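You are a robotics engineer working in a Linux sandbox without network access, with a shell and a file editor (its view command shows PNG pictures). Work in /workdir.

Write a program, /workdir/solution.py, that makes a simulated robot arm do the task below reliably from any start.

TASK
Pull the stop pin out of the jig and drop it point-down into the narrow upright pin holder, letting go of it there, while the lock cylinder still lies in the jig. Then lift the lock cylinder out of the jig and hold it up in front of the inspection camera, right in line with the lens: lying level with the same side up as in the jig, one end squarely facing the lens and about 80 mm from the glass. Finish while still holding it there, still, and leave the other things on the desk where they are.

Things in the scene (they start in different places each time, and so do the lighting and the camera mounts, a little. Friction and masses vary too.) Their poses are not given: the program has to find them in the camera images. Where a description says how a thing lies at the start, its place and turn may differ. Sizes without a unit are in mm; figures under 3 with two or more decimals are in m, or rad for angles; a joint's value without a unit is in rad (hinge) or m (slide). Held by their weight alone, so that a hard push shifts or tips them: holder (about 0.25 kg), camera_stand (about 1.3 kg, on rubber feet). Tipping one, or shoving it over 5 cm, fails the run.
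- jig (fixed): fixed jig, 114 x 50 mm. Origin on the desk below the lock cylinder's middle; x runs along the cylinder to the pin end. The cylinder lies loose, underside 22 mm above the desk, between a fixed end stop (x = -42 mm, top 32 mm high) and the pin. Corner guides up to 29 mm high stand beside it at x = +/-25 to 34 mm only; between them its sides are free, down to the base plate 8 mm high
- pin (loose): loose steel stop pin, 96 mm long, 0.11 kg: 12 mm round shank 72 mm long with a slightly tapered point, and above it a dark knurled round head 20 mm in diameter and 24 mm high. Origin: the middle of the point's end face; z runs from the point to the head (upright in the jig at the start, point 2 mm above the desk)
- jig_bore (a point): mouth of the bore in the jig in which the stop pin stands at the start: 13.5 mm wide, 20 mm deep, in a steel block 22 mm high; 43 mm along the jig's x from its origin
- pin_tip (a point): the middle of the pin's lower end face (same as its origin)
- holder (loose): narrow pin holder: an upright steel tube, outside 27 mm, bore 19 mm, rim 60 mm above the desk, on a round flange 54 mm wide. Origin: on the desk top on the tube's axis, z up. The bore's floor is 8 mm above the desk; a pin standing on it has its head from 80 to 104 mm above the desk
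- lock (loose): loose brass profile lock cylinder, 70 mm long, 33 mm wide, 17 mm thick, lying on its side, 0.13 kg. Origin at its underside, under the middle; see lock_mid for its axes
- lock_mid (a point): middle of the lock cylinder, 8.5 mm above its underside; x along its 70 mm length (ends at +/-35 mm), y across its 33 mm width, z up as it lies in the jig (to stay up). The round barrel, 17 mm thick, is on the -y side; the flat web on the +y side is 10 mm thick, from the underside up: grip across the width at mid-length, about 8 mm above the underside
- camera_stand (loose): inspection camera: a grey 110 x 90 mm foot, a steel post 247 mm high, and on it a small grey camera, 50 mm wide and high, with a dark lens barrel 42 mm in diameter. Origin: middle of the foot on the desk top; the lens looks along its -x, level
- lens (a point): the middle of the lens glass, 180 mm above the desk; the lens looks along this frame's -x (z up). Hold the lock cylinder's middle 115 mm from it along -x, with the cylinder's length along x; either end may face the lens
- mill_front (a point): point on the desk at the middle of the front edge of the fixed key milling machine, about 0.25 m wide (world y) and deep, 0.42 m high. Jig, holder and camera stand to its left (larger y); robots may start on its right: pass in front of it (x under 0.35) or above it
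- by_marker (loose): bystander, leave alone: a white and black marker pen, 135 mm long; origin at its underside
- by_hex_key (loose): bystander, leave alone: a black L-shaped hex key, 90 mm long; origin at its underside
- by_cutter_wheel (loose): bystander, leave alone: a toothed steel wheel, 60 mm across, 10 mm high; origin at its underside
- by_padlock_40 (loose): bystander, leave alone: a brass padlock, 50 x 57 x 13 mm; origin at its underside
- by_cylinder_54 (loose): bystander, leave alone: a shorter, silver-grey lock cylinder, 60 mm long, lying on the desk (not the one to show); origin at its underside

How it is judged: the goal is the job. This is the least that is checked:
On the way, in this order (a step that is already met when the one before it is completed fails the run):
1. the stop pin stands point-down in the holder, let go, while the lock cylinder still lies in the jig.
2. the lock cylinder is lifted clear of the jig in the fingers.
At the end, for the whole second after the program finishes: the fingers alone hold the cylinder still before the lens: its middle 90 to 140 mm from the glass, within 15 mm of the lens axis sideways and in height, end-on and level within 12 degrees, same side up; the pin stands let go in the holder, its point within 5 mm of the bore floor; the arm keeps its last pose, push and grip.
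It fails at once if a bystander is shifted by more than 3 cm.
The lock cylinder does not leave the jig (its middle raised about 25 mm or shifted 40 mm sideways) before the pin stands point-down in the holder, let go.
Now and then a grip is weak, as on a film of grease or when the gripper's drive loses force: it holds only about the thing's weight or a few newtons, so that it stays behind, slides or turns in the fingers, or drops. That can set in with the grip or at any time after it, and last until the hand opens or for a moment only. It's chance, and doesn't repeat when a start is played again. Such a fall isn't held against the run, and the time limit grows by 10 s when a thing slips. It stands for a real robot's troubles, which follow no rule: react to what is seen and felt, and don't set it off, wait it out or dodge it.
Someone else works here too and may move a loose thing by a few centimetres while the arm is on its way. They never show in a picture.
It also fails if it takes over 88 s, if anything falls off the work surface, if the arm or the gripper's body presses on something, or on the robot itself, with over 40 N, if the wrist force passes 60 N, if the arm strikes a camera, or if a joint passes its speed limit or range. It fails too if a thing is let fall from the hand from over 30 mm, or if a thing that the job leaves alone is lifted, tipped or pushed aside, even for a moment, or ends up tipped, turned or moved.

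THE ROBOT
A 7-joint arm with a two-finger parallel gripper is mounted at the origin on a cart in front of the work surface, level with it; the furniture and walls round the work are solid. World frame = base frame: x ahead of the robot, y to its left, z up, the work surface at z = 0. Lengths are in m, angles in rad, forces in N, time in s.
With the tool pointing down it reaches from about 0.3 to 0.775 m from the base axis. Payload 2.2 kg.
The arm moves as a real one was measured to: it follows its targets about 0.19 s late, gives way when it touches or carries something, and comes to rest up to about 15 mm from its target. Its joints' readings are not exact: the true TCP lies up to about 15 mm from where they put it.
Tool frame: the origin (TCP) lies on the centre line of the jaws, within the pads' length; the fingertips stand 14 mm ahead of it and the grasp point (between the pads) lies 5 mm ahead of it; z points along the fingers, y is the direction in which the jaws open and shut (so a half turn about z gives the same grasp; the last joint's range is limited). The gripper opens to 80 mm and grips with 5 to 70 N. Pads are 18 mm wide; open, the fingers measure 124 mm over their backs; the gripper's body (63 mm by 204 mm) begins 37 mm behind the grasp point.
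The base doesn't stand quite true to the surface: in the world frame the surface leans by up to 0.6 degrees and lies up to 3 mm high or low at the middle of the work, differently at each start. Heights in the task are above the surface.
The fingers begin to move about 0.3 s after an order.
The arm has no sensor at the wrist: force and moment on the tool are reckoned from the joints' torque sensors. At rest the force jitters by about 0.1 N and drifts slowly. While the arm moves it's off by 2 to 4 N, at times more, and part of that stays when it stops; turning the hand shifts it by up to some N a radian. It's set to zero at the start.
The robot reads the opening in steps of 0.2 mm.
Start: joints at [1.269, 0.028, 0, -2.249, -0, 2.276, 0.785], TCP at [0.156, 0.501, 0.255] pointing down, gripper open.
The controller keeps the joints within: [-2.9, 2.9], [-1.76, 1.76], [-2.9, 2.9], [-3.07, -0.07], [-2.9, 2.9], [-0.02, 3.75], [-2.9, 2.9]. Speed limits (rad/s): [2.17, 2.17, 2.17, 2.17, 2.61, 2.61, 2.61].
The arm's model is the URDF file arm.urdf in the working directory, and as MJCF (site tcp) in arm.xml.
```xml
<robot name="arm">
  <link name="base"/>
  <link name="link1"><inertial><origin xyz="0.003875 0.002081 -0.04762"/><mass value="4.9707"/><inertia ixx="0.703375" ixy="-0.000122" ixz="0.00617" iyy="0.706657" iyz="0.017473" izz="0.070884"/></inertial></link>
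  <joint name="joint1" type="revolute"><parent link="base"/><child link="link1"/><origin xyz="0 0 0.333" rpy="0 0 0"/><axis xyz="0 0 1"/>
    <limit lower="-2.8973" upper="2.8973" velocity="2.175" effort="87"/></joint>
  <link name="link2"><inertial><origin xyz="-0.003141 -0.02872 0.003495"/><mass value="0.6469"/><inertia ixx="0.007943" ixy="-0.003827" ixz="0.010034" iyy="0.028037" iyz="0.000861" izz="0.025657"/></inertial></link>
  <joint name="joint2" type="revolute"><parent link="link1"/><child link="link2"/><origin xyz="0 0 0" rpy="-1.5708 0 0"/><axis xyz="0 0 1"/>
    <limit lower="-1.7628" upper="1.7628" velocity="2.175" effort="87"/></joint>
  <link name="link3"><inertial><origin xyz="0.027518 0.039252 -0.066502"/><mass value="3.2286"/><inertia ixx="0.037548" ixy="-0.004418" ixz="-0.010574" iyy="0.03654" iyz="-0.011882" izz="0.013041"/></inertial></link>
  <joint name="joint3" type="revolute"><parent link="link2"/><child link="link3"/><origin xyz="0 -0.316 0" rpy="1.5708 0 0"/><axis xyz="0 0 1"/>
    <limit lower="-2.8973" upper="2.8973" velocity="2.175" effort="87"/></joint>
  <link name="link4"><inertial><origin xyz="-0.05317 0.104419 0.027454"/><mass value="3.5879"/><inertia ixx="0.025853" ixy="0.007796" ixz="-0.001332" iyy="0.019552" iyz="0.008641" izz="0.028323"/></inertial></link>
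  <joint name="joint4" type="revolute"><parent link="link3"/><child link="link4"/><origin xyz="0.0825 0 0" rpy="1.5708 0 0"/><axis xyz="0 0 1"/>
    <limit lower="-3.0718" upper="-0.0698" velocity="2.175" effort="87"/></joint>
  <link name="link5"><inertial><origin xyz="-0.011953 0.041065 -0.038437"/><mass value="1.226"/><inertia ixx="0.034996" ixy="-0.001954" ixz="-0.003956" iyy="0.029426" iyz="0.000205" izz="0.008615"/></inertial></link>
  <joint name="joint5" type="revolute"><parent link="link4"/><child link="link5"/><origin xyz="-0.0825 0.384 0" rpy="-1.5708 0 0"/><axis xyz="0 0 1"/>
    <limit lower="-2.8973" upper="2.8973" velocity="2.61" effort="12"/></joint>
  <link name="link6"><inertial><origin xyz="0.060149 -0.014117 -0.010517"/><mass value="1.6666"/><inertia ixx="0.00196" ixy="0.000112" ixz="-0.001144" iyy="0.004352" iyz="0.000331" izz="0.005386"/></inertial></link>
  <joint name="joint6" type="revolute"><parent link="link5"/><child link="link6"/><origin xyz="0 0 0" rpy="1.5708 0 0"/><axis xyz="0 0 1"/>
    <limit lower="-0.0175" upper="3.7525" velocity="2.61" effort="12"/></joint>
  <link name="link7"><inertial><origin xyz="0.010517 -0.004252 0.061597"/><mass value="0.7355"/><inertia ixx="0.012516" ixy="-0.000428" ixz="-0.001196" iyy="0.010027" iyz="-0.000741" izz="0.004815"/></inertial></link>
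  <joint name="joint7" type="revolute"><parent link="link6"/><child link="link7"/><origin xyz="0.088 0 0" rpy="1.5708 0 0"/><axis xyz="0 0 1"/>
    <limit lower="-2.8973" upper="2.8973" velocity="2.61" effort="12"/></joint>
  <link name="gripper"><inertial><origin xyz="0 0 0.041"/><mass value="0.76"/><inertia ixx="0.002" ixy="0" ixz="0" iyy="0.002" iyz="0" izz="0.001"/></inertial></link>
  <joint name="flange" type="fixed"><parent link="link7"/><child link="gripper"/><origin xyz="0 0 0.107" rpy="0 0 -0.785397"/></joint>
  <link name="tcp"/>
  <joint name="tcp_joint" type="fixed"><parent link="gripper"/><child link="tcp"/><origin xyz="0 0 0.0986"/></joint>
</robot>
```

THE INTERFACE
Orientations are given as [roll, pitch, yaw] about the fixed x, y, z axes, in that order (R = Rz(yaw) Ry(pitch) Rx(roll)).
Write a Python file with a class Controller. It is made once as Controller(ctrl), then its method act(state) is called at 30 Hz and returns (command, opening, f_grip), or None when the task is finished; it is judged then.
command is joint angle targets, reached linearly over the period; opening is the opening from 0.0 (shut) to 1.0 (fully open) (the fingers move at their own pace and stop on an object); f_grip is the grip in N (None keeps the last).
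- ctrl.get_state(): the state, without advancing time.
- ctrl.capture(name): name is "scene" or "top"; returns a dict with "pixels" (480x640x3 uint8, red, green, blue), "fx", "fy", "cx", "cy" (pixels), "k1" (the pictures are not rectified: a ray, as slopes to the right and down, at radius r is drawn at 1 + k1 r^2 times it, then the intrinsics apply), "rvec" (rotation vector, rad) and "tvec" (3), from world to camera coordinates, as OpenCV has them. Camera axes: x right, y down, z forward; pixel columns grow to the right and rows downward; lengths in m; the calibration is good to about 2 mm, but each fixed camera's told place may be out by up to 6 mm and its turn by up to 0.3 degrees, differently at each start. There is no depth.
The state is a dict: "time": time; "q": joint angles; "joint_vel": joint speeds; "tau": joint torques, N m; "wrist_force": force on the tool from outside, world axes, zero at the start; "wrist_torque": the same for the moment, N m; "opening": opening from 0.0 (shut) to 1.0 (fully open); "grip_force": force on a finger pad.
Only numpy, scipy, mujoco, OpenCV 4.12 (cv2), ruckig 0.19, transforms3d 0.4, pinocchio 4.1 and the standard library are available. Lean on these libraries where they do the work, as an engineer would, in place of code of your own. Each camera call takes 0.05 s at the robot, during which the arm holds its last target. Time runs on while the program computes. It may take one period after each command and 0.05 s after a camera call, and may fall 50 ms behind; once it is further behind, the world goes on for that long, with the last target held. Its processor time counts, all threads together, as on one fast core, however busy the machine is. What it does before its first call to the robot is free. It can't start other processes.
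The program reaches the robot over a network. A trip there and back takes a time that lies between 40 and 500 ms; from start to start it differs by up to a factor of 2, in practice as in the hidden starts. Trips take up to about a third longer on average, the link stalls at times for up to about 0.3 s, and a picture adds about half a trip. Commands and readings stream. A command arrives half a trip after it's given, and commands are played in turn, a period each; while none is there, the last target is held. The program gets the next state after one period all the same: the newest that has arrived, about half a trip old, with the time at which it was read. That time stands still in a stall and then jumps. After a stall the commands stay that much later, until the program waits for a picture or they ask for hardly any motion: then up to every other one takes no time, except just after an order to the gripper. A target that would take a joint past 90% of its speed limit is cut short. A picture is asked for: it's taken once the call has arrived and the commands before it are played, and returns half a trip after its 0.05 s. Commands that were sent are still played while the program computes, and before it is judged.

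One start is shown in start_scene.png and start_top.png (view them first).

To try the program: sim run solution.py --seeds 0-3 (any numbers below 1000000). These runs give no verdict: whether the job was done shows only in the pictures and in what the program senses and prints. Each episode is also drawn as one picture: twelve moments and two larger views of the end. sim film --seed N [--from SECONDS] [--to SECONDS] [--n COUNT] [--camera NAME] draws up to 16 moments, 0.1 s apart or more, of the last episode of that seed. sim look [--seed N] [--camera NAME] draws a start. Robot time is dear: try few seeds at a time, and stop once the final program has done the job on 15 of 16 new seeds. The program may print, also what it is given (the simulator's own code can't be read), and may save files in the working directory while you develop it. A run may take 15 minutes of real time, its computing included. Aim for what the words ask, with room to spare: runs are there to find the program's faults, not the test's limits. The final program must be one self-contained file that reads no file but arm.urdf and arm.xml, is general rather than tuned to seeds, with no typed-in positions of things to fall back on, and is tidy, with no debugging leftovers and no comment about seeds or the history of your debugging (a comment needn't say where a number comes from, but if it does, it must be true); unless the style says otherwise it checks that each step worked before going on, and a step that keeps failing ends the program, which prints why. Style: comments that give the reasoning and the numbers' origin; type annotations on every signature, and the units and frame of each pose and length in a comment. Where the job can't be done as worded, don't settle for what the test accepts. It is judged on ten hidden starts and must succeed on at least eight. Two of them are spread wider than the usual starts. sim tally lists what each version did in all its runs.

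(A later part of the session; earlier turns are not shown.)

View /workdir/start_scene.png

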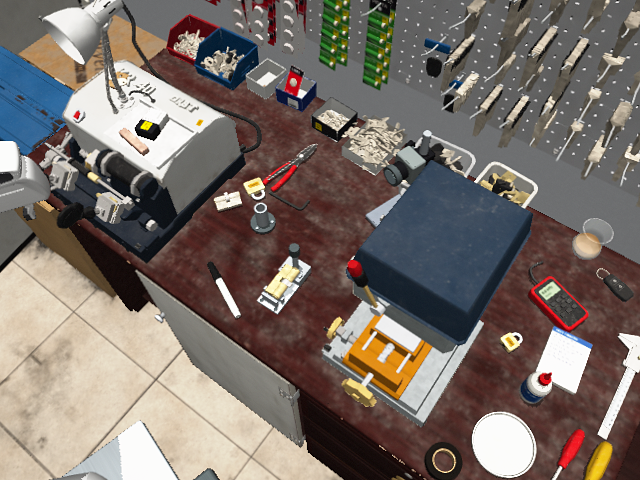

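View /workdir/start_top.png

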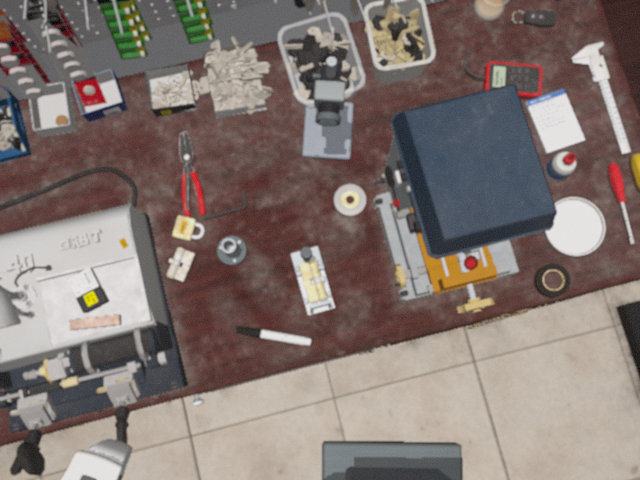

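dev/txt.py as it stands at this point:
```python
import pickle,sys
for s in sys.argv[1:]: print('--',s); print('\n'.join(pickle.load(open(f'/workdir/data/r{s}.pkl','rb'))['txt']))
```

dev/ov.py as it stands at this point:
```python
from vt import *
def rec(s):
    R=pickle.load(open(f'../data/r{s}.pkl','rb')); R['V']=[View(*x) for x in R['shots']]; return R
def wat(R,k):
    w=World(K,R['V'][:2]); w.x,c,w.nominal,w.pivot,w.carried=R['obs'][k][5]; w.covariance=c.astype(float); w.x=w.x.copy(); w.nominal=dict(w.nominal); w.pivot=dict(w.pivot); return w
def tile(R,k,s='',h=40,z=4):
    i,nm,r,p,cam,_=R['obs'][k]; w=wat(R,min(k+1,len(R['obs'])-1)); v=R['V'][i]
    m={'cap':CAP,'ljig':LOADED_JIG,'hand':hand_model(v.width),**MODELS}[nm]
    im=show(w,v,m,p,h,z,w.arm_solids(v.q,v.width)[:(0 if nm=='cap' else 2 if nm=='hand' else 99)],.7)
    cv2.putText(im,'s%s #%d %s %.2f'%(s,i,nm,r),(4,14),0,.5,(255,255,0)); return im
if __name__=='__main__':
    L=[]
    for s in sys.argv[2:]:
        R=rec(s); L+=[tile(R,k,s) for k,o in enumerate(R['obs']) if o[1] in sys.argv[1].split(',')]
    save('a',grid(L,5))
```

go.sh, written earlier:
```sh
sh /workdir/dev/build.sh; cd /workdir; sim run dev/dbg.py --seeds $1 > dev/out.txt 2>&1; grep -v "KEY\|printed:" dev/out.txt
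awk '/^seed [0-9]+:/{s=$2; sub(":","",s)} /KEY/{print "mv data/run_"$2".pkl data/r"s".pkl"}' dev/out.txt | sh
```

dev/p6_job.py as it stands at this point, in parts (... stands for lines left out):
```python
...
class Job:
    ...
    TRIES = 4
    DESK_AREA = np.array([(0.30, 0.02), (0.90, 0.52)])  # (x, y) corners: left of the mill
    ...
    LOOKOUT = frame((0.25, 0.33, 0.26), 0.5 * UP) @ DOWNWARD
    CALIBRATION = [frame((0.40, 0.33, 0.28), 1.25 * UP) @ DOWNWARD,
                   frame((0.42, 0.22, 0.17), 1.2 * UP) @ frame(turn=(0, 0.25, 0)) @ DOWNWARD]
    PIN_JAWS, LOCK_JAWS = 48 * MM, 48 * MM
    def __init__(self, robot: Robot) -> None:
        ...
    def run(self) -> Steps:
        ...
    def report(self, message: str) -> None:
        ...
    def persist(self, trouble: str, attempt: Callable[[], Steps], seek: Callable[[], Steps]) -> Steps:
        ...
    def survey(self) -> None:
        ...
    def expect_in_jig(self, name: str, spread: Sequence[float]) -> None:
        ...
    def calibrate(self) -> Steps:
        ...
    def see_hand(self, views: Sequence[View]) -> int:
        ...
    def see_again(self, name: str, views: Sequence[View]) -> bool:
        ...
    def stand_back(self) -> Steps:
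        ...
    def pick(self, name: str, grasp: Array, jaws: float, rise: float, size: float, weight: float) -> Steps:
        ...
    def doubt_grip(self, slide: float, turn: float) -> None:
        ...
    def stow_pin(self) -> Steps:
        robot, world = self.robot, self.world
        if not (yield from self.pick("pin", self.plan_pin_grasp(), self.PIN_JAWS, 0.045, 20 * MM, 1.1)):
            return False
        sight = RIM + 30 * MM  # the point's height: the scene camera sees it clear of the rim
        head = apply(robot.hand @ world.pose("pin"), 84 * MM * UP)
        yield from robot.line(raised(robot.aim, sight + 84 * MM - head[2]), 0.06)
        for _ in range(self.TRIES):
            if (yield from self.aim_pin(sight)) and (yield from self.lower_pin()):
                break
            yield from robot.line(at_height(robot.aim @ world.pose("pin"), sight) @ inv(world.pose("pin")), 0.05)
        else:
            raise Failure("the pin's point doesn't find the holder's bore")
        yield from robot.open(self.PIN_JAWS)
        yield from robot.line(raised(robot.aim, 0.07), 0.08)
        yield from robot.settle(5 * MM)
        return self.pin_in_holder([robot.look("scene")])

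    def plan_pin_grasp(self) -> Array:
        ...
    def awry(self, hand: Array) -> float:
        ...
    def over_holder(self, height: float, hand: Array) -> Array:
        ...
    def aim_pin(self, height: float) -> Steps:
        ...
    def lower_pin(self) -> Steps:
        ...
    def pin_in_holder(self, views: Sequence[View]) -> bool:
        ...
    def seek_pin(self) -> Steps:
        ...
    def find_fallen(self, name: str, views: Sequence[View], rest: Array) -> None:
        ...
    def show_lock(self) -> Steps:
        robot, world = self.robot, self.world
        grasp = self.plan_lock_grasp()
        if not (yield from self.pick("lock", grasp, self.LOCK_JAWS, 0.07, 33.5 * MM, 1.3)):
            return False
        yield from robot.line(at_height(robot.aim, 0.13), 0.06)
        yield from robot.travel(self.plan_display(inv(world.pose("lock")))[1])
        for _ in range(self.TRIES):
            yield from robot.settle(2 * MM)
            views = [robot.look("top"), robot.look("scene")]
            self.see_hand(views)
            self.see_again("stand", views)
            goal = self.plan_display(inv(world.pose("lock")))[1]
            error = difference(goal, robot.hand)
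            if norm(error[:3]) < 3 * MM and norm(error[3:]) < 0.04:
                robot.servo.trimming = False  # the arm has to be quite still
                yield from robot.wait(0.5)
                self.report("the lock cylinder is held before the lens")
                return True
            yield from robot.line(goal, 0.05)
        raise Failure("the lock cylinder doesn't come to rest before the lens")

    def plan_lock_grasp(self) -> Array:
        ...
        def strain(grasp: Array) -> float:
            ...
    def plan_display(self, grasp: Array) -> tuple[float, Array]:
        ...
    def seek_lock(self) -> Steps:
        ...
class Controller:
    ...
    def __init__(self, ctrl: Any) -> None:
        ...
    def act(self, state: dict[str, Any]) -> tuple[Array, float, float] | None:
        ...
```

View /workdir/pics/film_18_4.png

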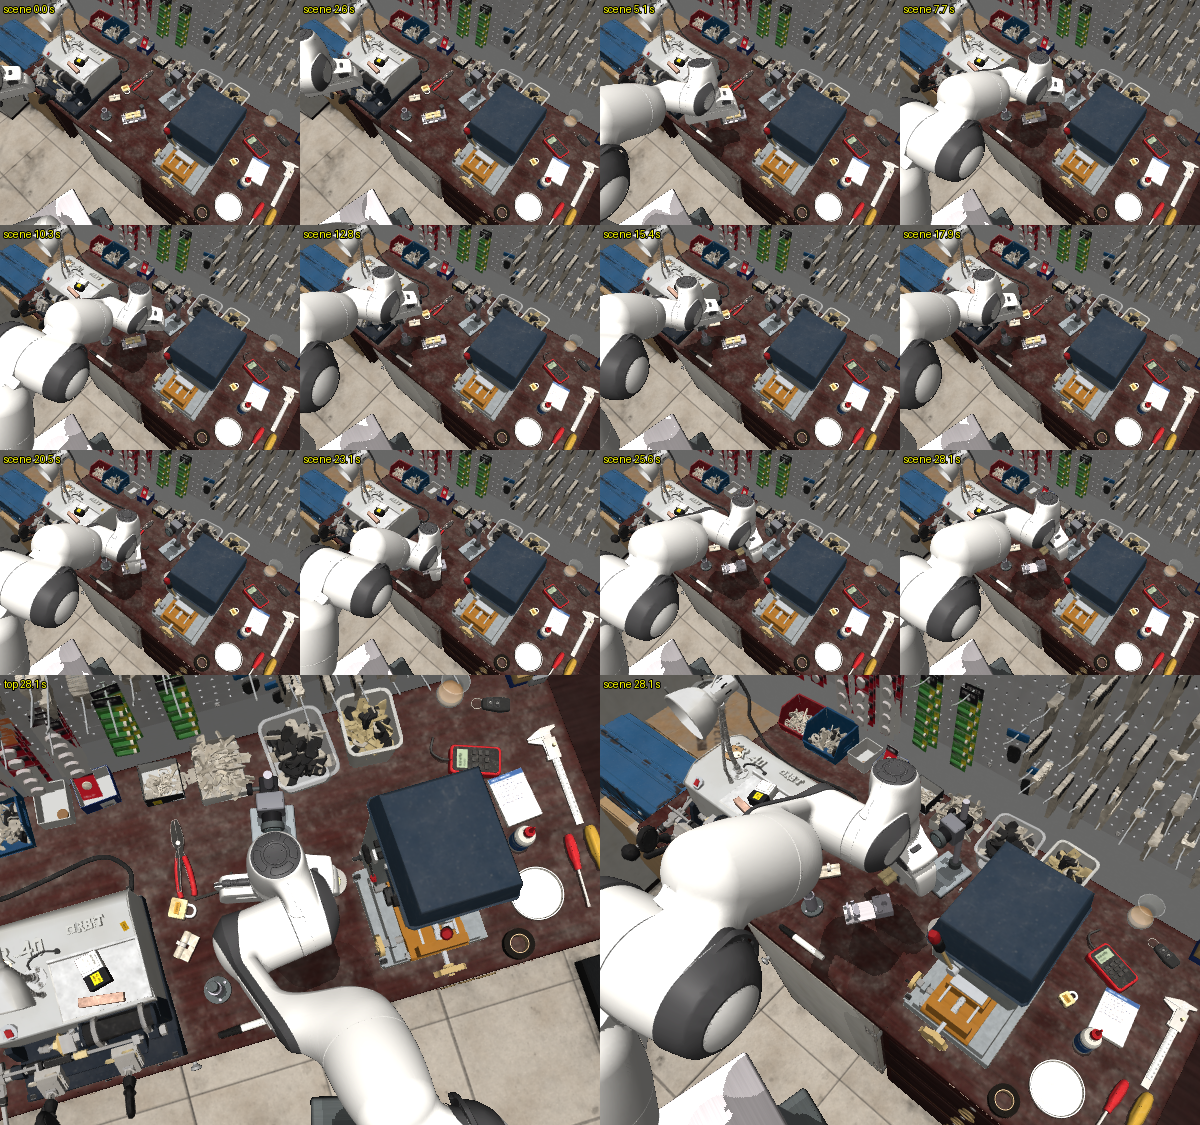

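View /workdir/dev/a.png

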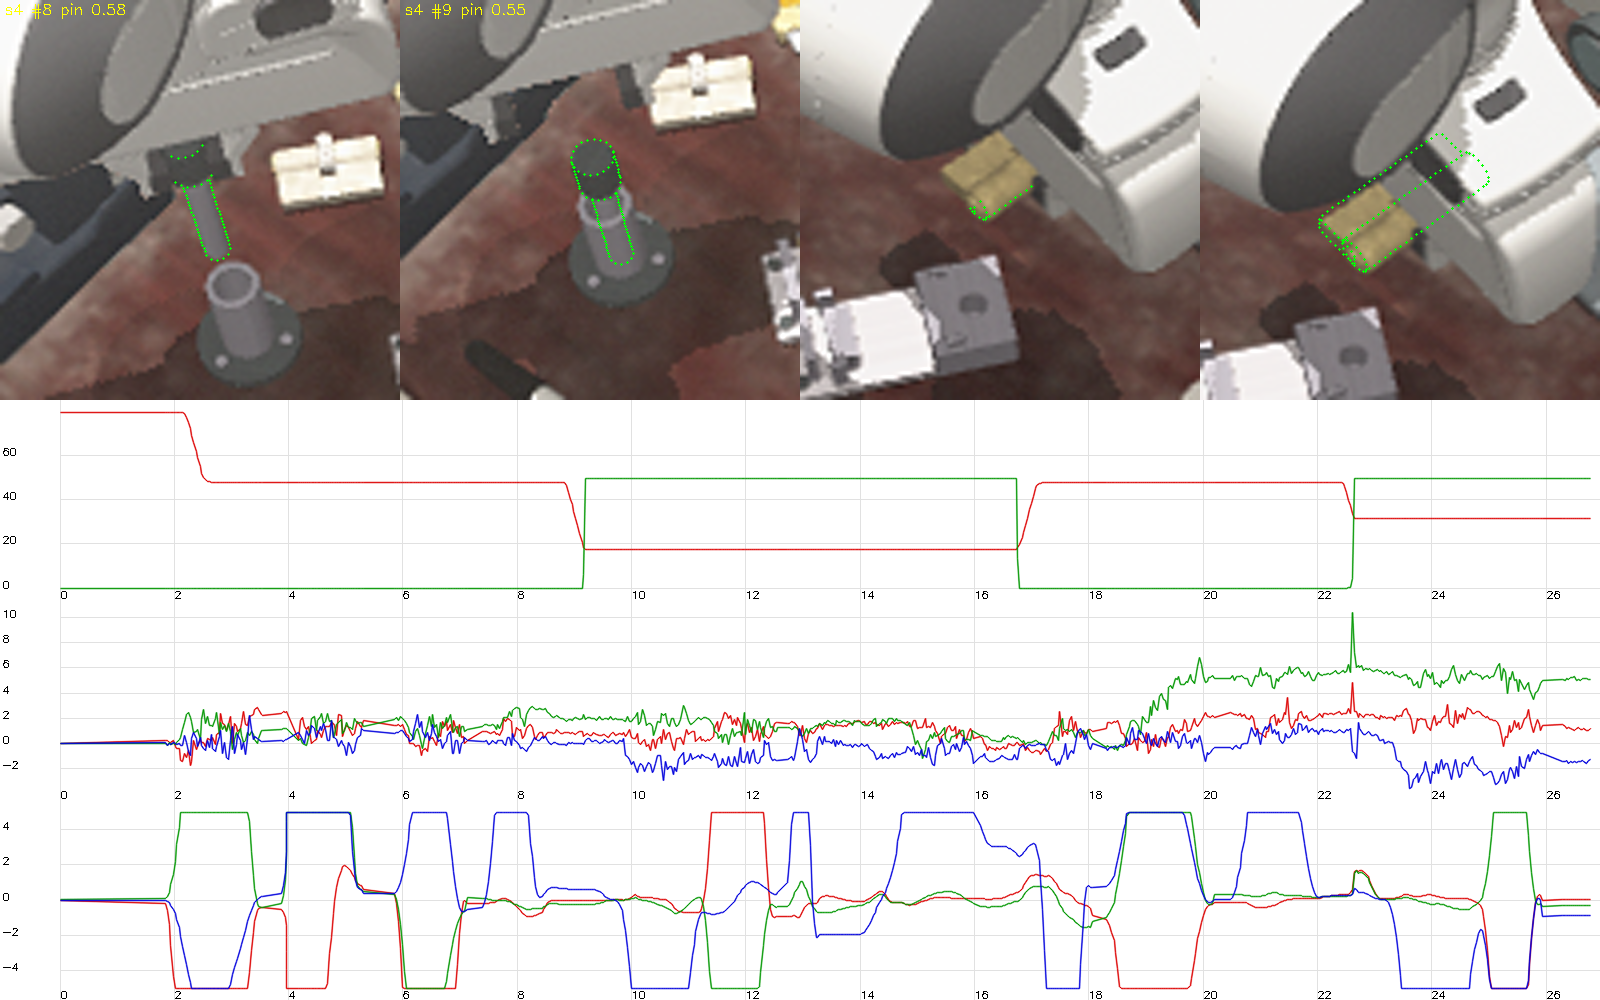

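```bash
cd /workdir/dev; sed -i 's/0.045, 20 \* MM, 1.1/0.045, 18.5 * MM, 1.1/; s/0.07, 33.5 \* MM, 1.3/0.07, 32.5 * MM, 1.3/' p6_job.py; sh go.sh 0; sh go.sh 7-11; python txt.py 0 7 8 9 10 11 | grep -v " cap \|mill\|ljig\| 0\.[123] #"
```

```text
seed 0: ran (28.79 s, 2.09 s of it while the program computed)
  peaks (forces smoothed over 0.04 s; joint_speed as a share of its limit): {'wrist_N': 2.99, 'joint_speed': 0.59}
     18.0 s  the pin stands in the holder
     27.4 s  the lock cylinder is held before the lens
seed 0 drawn, picture: /workdir/pics/film_19_0.png
1 run
seed 7: ran (49.03 s, 2.21 s of it while the program computed)
  peaks (forces smoothed over 0.04 s; joint_speed as a share of its limit): {'wrist_N': 2.12, 'joint_speed': 0.31}
    Giving up: the pin's point doesn't find the holder's bore
seed 8: ran (29.8 s, 1.9 s of it while the program computed)
  peaks (forces smoothed over 0.04 s; joint_speed as a share of its limit): {'wrist_N': 2.08, 'joint_speed': 0.46}; upsets: ['holder was moved 16 mm at 6.6 s']
     13.0 s  the holder has moved by 15 mm
     19.8 s  the pin stands in the holder
     28.4 s  the lock cylinder is held before the lens
seed 9: ran (29.32 s, 1.95 s of it while the program computed)
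  peaks (forces smoothed over 0.04 s; joint_speed as a share of its limit): {'wrist_N': 2.46, 'joint_speed': 0.42}; upsets: ['holder was moved 22 mm at 12.4 s']
     13.3 s  the holder has moved by 22 mm
     19.1 s  the pin stands in the holder
     27.9 s  the lock cylinder is held before the lens
seed 10: ran (40.66 s, 1.95 s of it while the program computed)
  peaks (forces smoothed over 0.04 s; joint_speed as a share of its limit): {'wrist_N': 5.35, 'joint_speed': 0.46}
     19.8 s  the pin stands in the holder
     25.2 s  the lock slipped from the fingers
     39.3 s  the lock cylinder is held before the lens
seed 11: ran (43.44 s, 7.62 s of it while the program computed)
  peaks (forces smoothed over 0.04 s; joint_speed as a share of its limit): {'wrist_N': 8.21, 'joint_speed': 0.58}
     18.9 s  the pin stands in the holder
     27.3 s  the hand landed on something on its way to the lock
     42.1 s  the lock cylinder is held before the lens
seed 7 drawn, picture: /workdir/pics/film_24_7.png
seed 8 drawn, picture: /workdir/pics/film_24_8.png
seed 9 drawn, picture: /workdir/pics/film_24_9.png
seed 10 drawn, picture: /workdir/pics/film_24_10.png
seed 11 drawn, picture: /workdir/pics/film_24_11.png
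5 run
-- 0
  3.9 #3 scene hand 0.42 n=115 ok [397.3 331.2 276.2] d [-1.2  1.2  0.1] [ 0.3  0.3 -0.2]
  5.5 #5 scene hand 0.57 n=142 ok [421.5 219.7 169.7] d [-0.1 -0.3 -0.1] [ 0.1  0.  -0.2]
  5.5 pick pin [ 0. -0. 83.] rpy [ 0.  0. 66.] clear 45.3
  7.0 #7 scene hand 0.51 n=64 ok [540.8 266.8 129.6] d [-0. -0.  0.] [ 0.   0.  -0.1]
   close shift [ 0.3  0.3 -0.3]
  9.4 picked True width 17.7 49.91534538567066 [0.1 0.  0.6]
 12.1 #8 scene holder 0.53 n=163 ok [545.9 363.2   0. ] d [0.2 0.6 0. ] [0. 0. 0.]
 12.1 #8 scene pin 0.54 n=67 ok [546.1 365.7  90.3] d [0.6 2.4 1.1] [ 0.9 -0.3 -0. ]
 18.0 #9 scene holder 0.44 n=163 NO [545.9 363.3   0. ] d [0. 0. 0.] [0. 0. 0.]
 18.0 #9 scene pin 0.42 n=52 ok [545.8 363.7   8. ] d [-0.1  0.4  0. ] [0.8 0.2 0. ]
 18.0 ** the pin stands in the holder
 18.0 pick lock [-6.  0. -2.] rpy [  0. -15.  -9.] clear 13.7
 20.8 #11 scene hand 0.36 n=21 NO [492.1 274.2  98.7] d [0. 0. 0.] [0. 0. 0.]
   close shift [ 0.3 -2.2 -0.4]
 23.5 picked True width 31.7 49.74559074654053 [-0.7  0.   1. ]
 26.7 #12 top stand 0.76 n=149 ok [748.3 253.3   0. ] d [-0.2 -0.1  0. ] [0.  0.  0.3]
 26.9 #13 scene stand 0.61 n=178 ok [748.3 253.3   0. ] d [0. 0. 0.] [ 0.  0. -0.]
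 27.4 ** the lock cylinder is held before the lens
-- 7
  3.9 #3 scene hand 0.45 n=126 ok [396.1 331.4 276.5] d [-1.   1.4  0.3] [ 0.3  0.3 -0.1]
  5.5 #5 scene hand 0.50 n=138 ok [420.7 221.  170.4] d [0.  0.4 0.1] [ 0.2 -0.  -0. ]
  5.5 pick pin [-0.  0. 83.] rpy [ 0.   0.  48.4] clear 44.9
  7.1 #7 scene hand 0.52 n=53 ok [519.9 170.6 129.3] d [0.3 0.  0. ] [ 0.  -0.1 -0.1]
   close shift [-0.4  0.6 -0. ]
  9.6 picked True width 17.7 49.98153481632471 [0.2 0.  0.8]
 13.0 #8 scene holder 0.49 n=162 NO [463.1 324.2   0. ] d [0. 0. 0.] [0. 0. 0.]
 14.3 #9 top holder 0.71 n=84 ok [462.7 324.    0. ] d [-0.4 -0.3  0. ] [0. 0. 0.]
 14.4 #10 scene holder 0.73 n=162 ok [462.9 324.2   0. ] d [0.2 0.2 0. ] [0. 0. 0.]
 16.6 #11 scene holder 0.49 n=162 NO [462.8 324.2   0. ] d [0. 0. 0.] [0. 0. 0.]
 17.9 #12 top holder 0.72 n=90 ok [462.8 324.1   0. ] d [-0.  -0.1  0. ] [0. 0. 0.]
 18.0 #13 scene holder 0.74 n=162 ok [462.9 324.3   0. ] d [0.1 0.2 0. ] [0. 0. 0.]
 19.3 #14 scene holder 0.49 n=162 NO [462.9 324.3   0. ] d [0. 0. 0.] [0. 0. 0.]
 20.6 #15 top holder 0.72 n=87 ok [462.8 324.2   0. ] d [-0.1 -0.1  0. ] [0. 0. 0.]
 20.7 #16 scene holder 0.73 n=162 ok [462.9 324.3   0. ] d [0.1 0.1 0. ] [0. 0. 0.]
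 22.6 #17 scene holder 0.49 n=162 NO [462.9 324.4   0. ] d [0. 0. 0.] [0. 0. 0.]
 23.8 #18 top holder 0.71 n=86 ok [462.7 324.3   0. ] d [-0.1 -0.1  0. ] [0. 0. 0.]
 23.9 #19 scene holder 0.74 n=162 ok [462.9 324.4   0. ] d [0.1 0.1 0. ] [0. 0. 0.]
 25.2 #20 scene holder 0.49 n=162 NO [462.9 324.4   0. ] d [0. 0. 0.] [0. 0. 0.]
 26.5 #21 top holder 0.71 n=85 ok [462.9 324.3   0. ] d [ 0.  -0.1  0. ] [0. 0. 0.]
 26.6 #22 scene holder 0.71 n=162 ok [463.  324.4   0. ] d [0.1 0.1 0. ] [0. 0. 0.]
 28.0 #23 scene holder 0.49 n=162 NO [463.  324.4   0. ] d [0. 0. 0.] [0. 0. 0.]
 29.2 #24 top holder 0.69 n=89 ok [463.  324.4   0. ] d [ 0. -0.  0.] [0. 0. 0.]
 29.4 #25 scene holder 0.73 n=162 ok [463.  324.5   0. ] d [0.  0.1 0. ] [0. 0. 0.]
 31.2 #26 scene holder 0.49 n=162 NO [463.  324.5   0. ] d [0. 0. 0.] [0. 0. 0.]
 32.5 #27 top holder 0.69 n=89 ok [462.9 324.4   0. ] d [-0.1 -0.1  0. ] [0. 0. 0.]
 32.6 #28 scene holder 0.72 n=162 ok [463.  324.5   0. ] d [0.1 0.1 0. ] [0. 0. 0.]
 33.9 #29 scene holder 0.49 n=162 NO [463.  324.5   0. ] d [0. 0. 0.] [0. 0. 0.]
 35.2 #30 top holder 0.69 n=88 ok [463.  324.4   0. ] d [ 0. -0.  0.] [0. 0. 0.]
 35.3 #31 scene holder 0.72 n=162 ok [463.1 324.5   0. ] d [0.1 0.1 0. ] [0. 0. 0.]
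 36.7 #32 scene holder 0.49 n=162 NO [463.1 324.5   0. ] d [0. 0. 0.] [0. 0. 0.]
 38.0 #33 top holder 0.69 n=88 ok [462.9 324.5   0. ] d [-0.1 -0.1  0. ] [0. 0. 0.]
 38.1 #34 scene holder 0.71 n=162 ok [463.  324.6   0. ] d [0.1 0.1 0. ] [0. 0. 0.]
 40.0 #35 scene holder 0.49 n=162 NO [463.  324.6   0. ] d [0. 0. 0.] [0. 0. 0.]
 41.2 #36 top holder 0.69 n=89 ok [463.  324.6   0. ] d [ 0. -0.  0.] [0. 0. 0.]
 41.4 #37 scene holder 0.73 n=162 ok [463.1 324.6   0. ] d [0.  0.1 0. ] [0. 0. 0.]
 42.7 #38 scene holder 0.49 n=162 NO [463.  324.6   0. ] d [0. 0. 0.] [0. 0. 0.]
 44.3 #39 top holder 0.70 n=88 ok [463.  324.6   0. ] d [-0.1 -0.   0. ] [0. 0. 0.]
 44.4 #40 scene holder 0.73 n=162 ok [463.  324.7   0. ] d [0.1 0.1 0. ] [0. 0. 0.]
 45.7 #41 scene holder 0.49 n=162 NO [463.  324.7   0. ] d [0. 0. 0.] [0. 0. 0.]
 47.0 #42 top holder 0.69 n=89 ok [463.  324.6   0. ] d [ 0.  -0.1  0. ] [0. 0. 0.]
 47.1 #43 scene holder 0.73 n=162 ok [463.1 324.7   0. ] d [0.  0.1 0. ] [0. 0. 0.]
-- 8
  4.3 #3 scene hand 0.52 n=112 ok [397.6 330.3 276.6] d [-0.8  1.6  0.5] [ 0.4  0.2 -0.1]
  5.9 #5 scene hand 0.53 n=128 ok [420.8 220.5 170.4] d [-0. -0.  0.] [ 0.1 -0.  -0.1]
  5.9 pick pin [ 0.  0. 83.] rpy [ 0.   0.  54.4] clear 48.7
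  7.5 #7 scene hand 0.54 n=57 ok [534.6 292.5 129.6] d [ 0.3 -0.4  0.1] [-0. -0. -0.]
   close shift [ 0.5  0.2 -0.4]
  9.9 picked True width 17.7 49.88736681640148 [0.2 0.  0.7]
 13.0 #8 scene holder 0.53 n=162 ok [415.3 383.9   0. ] d [ 8.9 12.1  0. ] [0. 0. 0.]
 13.0 ** the holder has moved by 15 mm
 13.0 #8 scene pin 0.54 n=60 ok [404.6 372.6  91.2] d [-0.4  0.8  1. ] [-0.2  0.2  0. ]
 19.8 #9 scene holder 0.51 n=161 ok [415.1 384.4   0. ] d [-0.3  0.2  0. ] [0. 0. 0.]
 19.8 #9 scene pin 0.46 n=53 ok [414.8 384.5   8. ] d [-0.4  0.1  0. ] [0.  1.4 0. ]
 19.8 ** the pin stands in the holder
 19.8 pick lock [ 0.  0. -2.] rpy [0.  0.  9.4] clear 17.4
 21.7 #11 scene hand 0.40 n=41 NO [492.4 285.3  98.2] d [0. 0. 0.] [0. 0. 0.]
   close shift [ 0.2 -1.2 -0.1]
 24.4 picked True width 31.7 49.86204555320221 [-0.1  0.   0.3]
 27.8 #12 top stand 0.76 n=172 ok [740.6 205.8   0. ] d [ 0.1 -0.1  0. ] [0.  0.  0.1]
 27.9 #13 scene stand 0.47 n=178 ok [740.5 205.9   0. ] d [-0.1  0.1  0. ] [0.  0.  0.1]
 28.4 ** the lock cylinder is held before the lens
-- 9
  4.1 #3 scene hand 0.45 n=112 ok [396.9 332.1 276.2] d [-1.   1.6  0.3] [ 0.4  0.3 -0.1]
  5.9 #5 scene hand 0.52 n=129 ok [420.6 220.5 170.2] d [-0.   0.2  0. ] [ 0.1  0.  -0. ]
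  5.9 pick pin [ 0.  0. 83.] rpy [ 0.   0.  43.3] clear 36.0
  7.7 #7 scene hand 0.48 n=52 ok [572.  182.4 129.8] d [ 0.2 -0.   0.1] [-0.  -0.1  0. ]
   close shift [ 0.3  0.2 -0.2]
 10.1 picked True width 17.7 49.89426825195551 [-0.1  0.   0.8]
 13.3 #8 scene holder 0.67 n=161 ok [402.2 343.4   0. ] d [-19.2 -10.    0. ] [0. 0. 0.]
 13.3 ** the holder has moved by 22 mm
 13.3 #8 scene pin 0.65 n=61 ok [420.8 354.6  91. ] d [0.1 1.8 0.4] [ 0.8 -0.1  0. ]
 19.1 #9 scene holder 0.58 n=162 ok [402.4 343.7   0. ] d [0.1 0.2 0. ] [0. 0. 0.]
 19.1 #9 scene pin 0.58 n=53 ok [402.4 344.1   8. ] d [0.  0.3 0. ] [0.8 0.3 0. ]
 19.1 ** the pin stands in the holder
 19.1 pick lock [ 0.  0. -2.] rpy [ 0.   0.  -1.7] clear 18.0
 21.5 #11 scene hand 0.46 n=21 ok [529.1 182.7  98.4] d [-0.1 -0.  -0. ] [-0.   0.   0.1]
   close shift [ 0.4 -0.6 -0.1]
 24.3 picked True width 31.6 49.86895454723051 [-0.4  0.   0.5]
 27.2 #12 top stand 0.69 n=155 ok [682.8 249.7   0. ] d [0.2 0.1 0. ] [ 0.  0. -0.]
 27.4 #13 scene stand 0.67 n=151 ok [682.8 249.8   0. ] d [-0.   0.1  0. ] [ 0.   0.  -0.1]
 27.9 ** the lock cylinder is held before the lens
-- 10
  4.0 #3 scene hand 0.48 n=118 ok [396.3 332.  277.2] d [-1.5  1.5  0.1] [ 0.4  0.4 -0.1]
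  5.9 #5 scene hand 0.51 n=133 ok [420.5 220.2 170. ] d [0.  0.3 0. ] [ 0.1 -0.  -0. ]
  5.9 pick pin [ 0.  0. 83.] rpy [ 0.   0.  46.8] clear 17.3
  7.8 #7 scene hand 0.51 n=57 ok [608.5 264.3 129.4] d [ 0.4 -0.3  0.2] [-0.  -0.1  0. ]
   close shift [ 0.4  0.  -0.3]
 10.1 picked True width 17.7 49.96982742100954 [0.4 0.  0.3]
 13.3 #8 scene holder 0.70 n=162 ok [469.3 352.4   0. ] d [-0.5 -0.4  0. ] [0. 0. 0.]
 13.3 #8 scene pin 0.68 n=60 ok [469.1 355.   91.7] d [0.2 2.7 1.4] [ 1.  -0.1  0. ]
 19.8 #9 scene holder 0.65 n=162 ok [469.3 352.5   0. ] d [-0.  -0.1  0. ] [0. 0. 0.]
 19.8 #9 scene pin 0.55 n=53 ok [469.4 352.9   8. ] d [0.1 0.4 0. ] [0.8 0.1 0. ]
 19.8 ** the pin stands in the holder
 19.8 pick lock [ 0.  0. -2.] rpy [0.  0.  1.8] clear 18.1
 21.8 #11 scene hand 0.40 n=41 ok [564.8 263.7  98.4] d [-0.   0.1  0.1] [ 0. -0.  0.]
   close shift [ 0.3 -0.8 -0.1]
 24.6 picked True width 32.7 4.252546998626087 [-0.3  0.   0.4]
 25.2 ** the lock slipped from the fingers
 29.2 #12 top lock 0.63 n=78 ok [564.9 266.   30.5] d [0.1 2.3 0. ] [0.  0.  0.2]
 29.4 #13 scene lock 0.58 n=105 ok [565.2 265.7  30.5] d [ 0.2 -0.3  0. ] [ 0.   0.  -0.1]
 29.4 pick lock [ 0.  0. -2.] rpy [0.  0.  1.9] clear 18.0
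 32.6 #15 scene hand 0.47 n=41 ok [566.3 265.8  97.4] d [0.1 0.  0.1] [ 0.  -0.   0.1]
   close shift [1.3 1.9 0.2]
 35.5 picked True width 31.7 49.953226277843044 [-0.9  0.   0.6]
 38.6 #16 top stand 0.67 n=179 ok [751.7 226.2   0. ] d [ 0.3 -0.3  0. ] [ 0.   0.  -0.3]
 38.7 #17 scene stand 0.50 n=183 ok [751.5 226.4   0. ] d [-0.2  0.2  0. ] [ 0.  0. -0.]
 39.3 ** the lock cylinder is held before the lens
-- 11
  3.9 #3 scene hand 0.50 n=105 ok [393.3 331.8 277. ] d [-2.   1.1 -0.3] [ 0.3  0.5 -0.2]
  5.6 #5 scene hand 0.39 n=126 NO [421.4 219.7 169.6] d [0. 0. 0.] [0. 0. 0.]
  5.6 pick pin [ 0. -0. 83.] rpy [ 0.   0.  53.2] clear 34.9
  7.2 #7 scene hand 0.40 n=56 NO [485.6 145.7 129.7] d [0. 0. 0.] [0. 0. 0.]
   close shift [-0.6  1.3 -0.2]
  9.6 picked True width 17.7 49.958745427429676 [0.3 0.  0.6]
 12.6 #8 scene holder 0.75 n=162 ok [488.6 317.1   0. ] d [-0.   0.2  0. ] [0. 0. 0.]
 12.6 #8 scene pin 0.75 n=58 ok [488.1 319.5  90. ] d [-0.3  1.4  0.6] [0.5 0.  0. ]
 18.9 #9 scene holder 0.61 n=162 ok [488.6 317.3   0. ] d [0.1 0.2 0. ] [0. 0. 0.]
 18.9 #9 scene pin 0.66 n=53 ok [488.9 317.4   8. ] d [0.2 0.1 0. ] [ 0.3 -0.3  0. ]
 18.9 ** the pin stands in the holder
 18.9 pick lock [-12.   0.   0.] rpy [-19.6 -14.2 -16.8] clear 10.3
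 26.1 #11 scene hand 0.51 n=26 ok [434.8 166.6  97.5] d [-0.9  0.4 -0.7] [ 0.2 -0.  -0.3]
 27.3 ** the hand landed on something on its way to the lock
 27.3 picked False width 47.9 5.760056905564852 [434.5 165.   30.5]
 30.2 #12 top lock 0.65 n=113 ok [449.1 161.   30.5] d [ 3.2 -0.3  0. ] [0.  0.  0.1]
 30.3 #13 scene lock 0.53 n=115 ok [448.8 160.7  30.5] d [-0.3 -0.3  0. ] [0.  0.  0.1]
 30.3 pick lock [-6.  0.  0.] rpy [-19.6 -14.2 -16.5] clear 10.4
 35.3 #15 scene hand 0.66 n=26 ok [443.8 162.6 100. ] d [-0.3  0.2 -0.2] [ 0.1  0.  -0.1]
   close shift [ 0.4 -1.7 -0. ]
 38.0 picked True width 31.6 49.96362165386415 [-0.7 -0.   0.4]
 41.3 #16 top stand 0.69 n=149 ok [783.7 136.3   0. ] d [ 0.2 -0.2  0. ] [0.  0.  0.3]
 41.5 #17 scene stand 0.74 n=108 ok [783.7 136.3   0. ] d [-0.  0.  0.] [0. 0. 0.]
 42.1 ** the lock cylinder is held before the lens
```

```bash
cd /workdir/dev; python -c "
from ov import *
L=[]
for s,a,b in ((11,36.9,38.4),(10,23.8,25.6)):
  R=rec(s)
  print([(round(l[0]['opening']*80,1),round(l[0]['grip_force'],1),round(float(l[2][2,3])*1e3)) for l in R['log'] if a<l[0]['time']<b])
R=rec(11);w=wat(R,-1)
for v in R['V'][-2:]: L.append(show(w,v,MODELS['lock'],w.hand(v.q)@w.pose('lock'),50,4))
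R=rec(4);w=wat(R,-1);L.append(show(w,R['V'][-1],MODELS['jig'],w.pose('jig'),40,5))
R=rec(0);w=wat(R,-1);v=R['V'][-1];L.append(show(w,v,MODELS['lock'],w.hand(v.q)@w.pose('lock'),50,4))
for s in (7,9,10,11):
  R=rec(s);k=[i for i,o in enumerate(R['obs']) if o[0]==8][-1];w=wat(R,k);v=R['V'][8]
  L.append(show(w,v,MODELS['pin'][:1],w.hand(v.q)@w.pose('pin'),20,10,w.arm_solids(v.q,v.width),.5))
for s in (7,9,10,11):
  R=rec(s);k=[i for i,o in enumerate(R['obs']) if o[0]==8][-1];w=wat(R,k);v=R['V'][5]
  L.append(show(w,v,hand_model(v.width),w.hand(v.q),25,8,w.arm_solids(v.q,v.width)[:2],.5))
save('a',grid(L,4))
"
```

View /workdir/dev/a.png

```text
[(48.1, 0.0, 31), (48.1, 0.0, 31), (48.1, 0.0, 31), (48.1, 0.0, 31), (48.1, 0.0, 31), (48.1, 0.0, 31), (48.1, 0.0, 31), (48.1, 0.0, 31), (48.1, 0.0, 31), (48.1, 0.0, 31), (48.1, 0.0, 31), (47.3, 0.0, 31), (45.3, 0.0, 31), (43.3, 0.0, 31), (39.6, 0.0, 31), (36.5, 2.7, 31), (33.3, 0.8, 31), (31.6, 50.0, 31), (31.6, 50.0, 31), (31.6, 50.0, 31), (31.6, 50.0, 31), (31.6, 50.0, 31), (31.6, 50.0, 31), (31.6, 50.0, 31), (31.6, 50.0, 31), (31.6, 50.0, 31), (31.6, 50.0, 31), (31.6, 50.0, 31), (31.6, 50.0, 31), (31.6, 50.0, 31), (31.6, 50.0, 31), (31.6, 50.0, 31), (31.6, 50.0, 31), (31.6, 50.0, 30), (31.6, 50.0, 30), (31.6, 50.0, 30), (31.6, 50.0, 30), (31.6, 50.0, 30), (31.6, 50.0, 30), (31.6, 50.0, 30), (31.6, 50.0, 30), (31.6, 50.0, 30), (31.6, 50.0, 31), (31.6, 50.0, 31), (31.6, 50.0, 32)]
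[(47.6, 0.0, 29), (46.4, 0.0, 29), (43.3, 0.0, 29), (40.4, 0.0, 29), (38.0, 0.0, 29), (34.0, 0.1, 29), (31.6, 50.0, 29), (31.6, 49.9, 29), (31.6, 49.9, 29), (31.6, 49.9, 29), (31.6, 49.9, 29), (31.6, 50.0, 29), (31.9, 21.0, 29), (32.5, 6.1, 29), (32.5, 4.6, 29), (32.5, 4.4, 29), (32.7, 4.3, 29), (32.7, 4.3, 29), (32.7, 4.3, 29), (32.7, 4.3, 29), (32.7, 4.3, 29), (32.7, 4.3, 29), (32.7, 4.3, 29), (32.7, 4.3, 29), (32.7, 4.3, 29), (32.7, 4.3, 29), (32.7, 4.3, 29), (32.7, 4.3, 29), (32.7, 4.3, 29), (32.7, 4.3, 29), (32.7, 4.3, 29), (32.7, 4.3, 29), (32.7, 4.3, 29), (32.7, 4.3, 30), (32.7, 4.3, 31), (32.7, 4.3, 32), (32.7, 4.3, 33), (32.7, 4.3, 35), (32.7, 4.3, 37), (32.7, 4.3, 39), (32.7, 4.3, 42), (32.2, 4.2, 44), (25.7, 0.1, 47), (20.8, 0.3, 50), (12.5, 0.0, 54), (6.5, 0.0, 57), (3.2, 0.0, 61), (1.8, 0.0, 64), (0.8, 0.0, 67), (0.5, 0.0, 69), (0.5, 0.0, 70), (0.5, 0.0, 70), (0.5, 0.0, 69), (0.5, 0.0, 69)]
```

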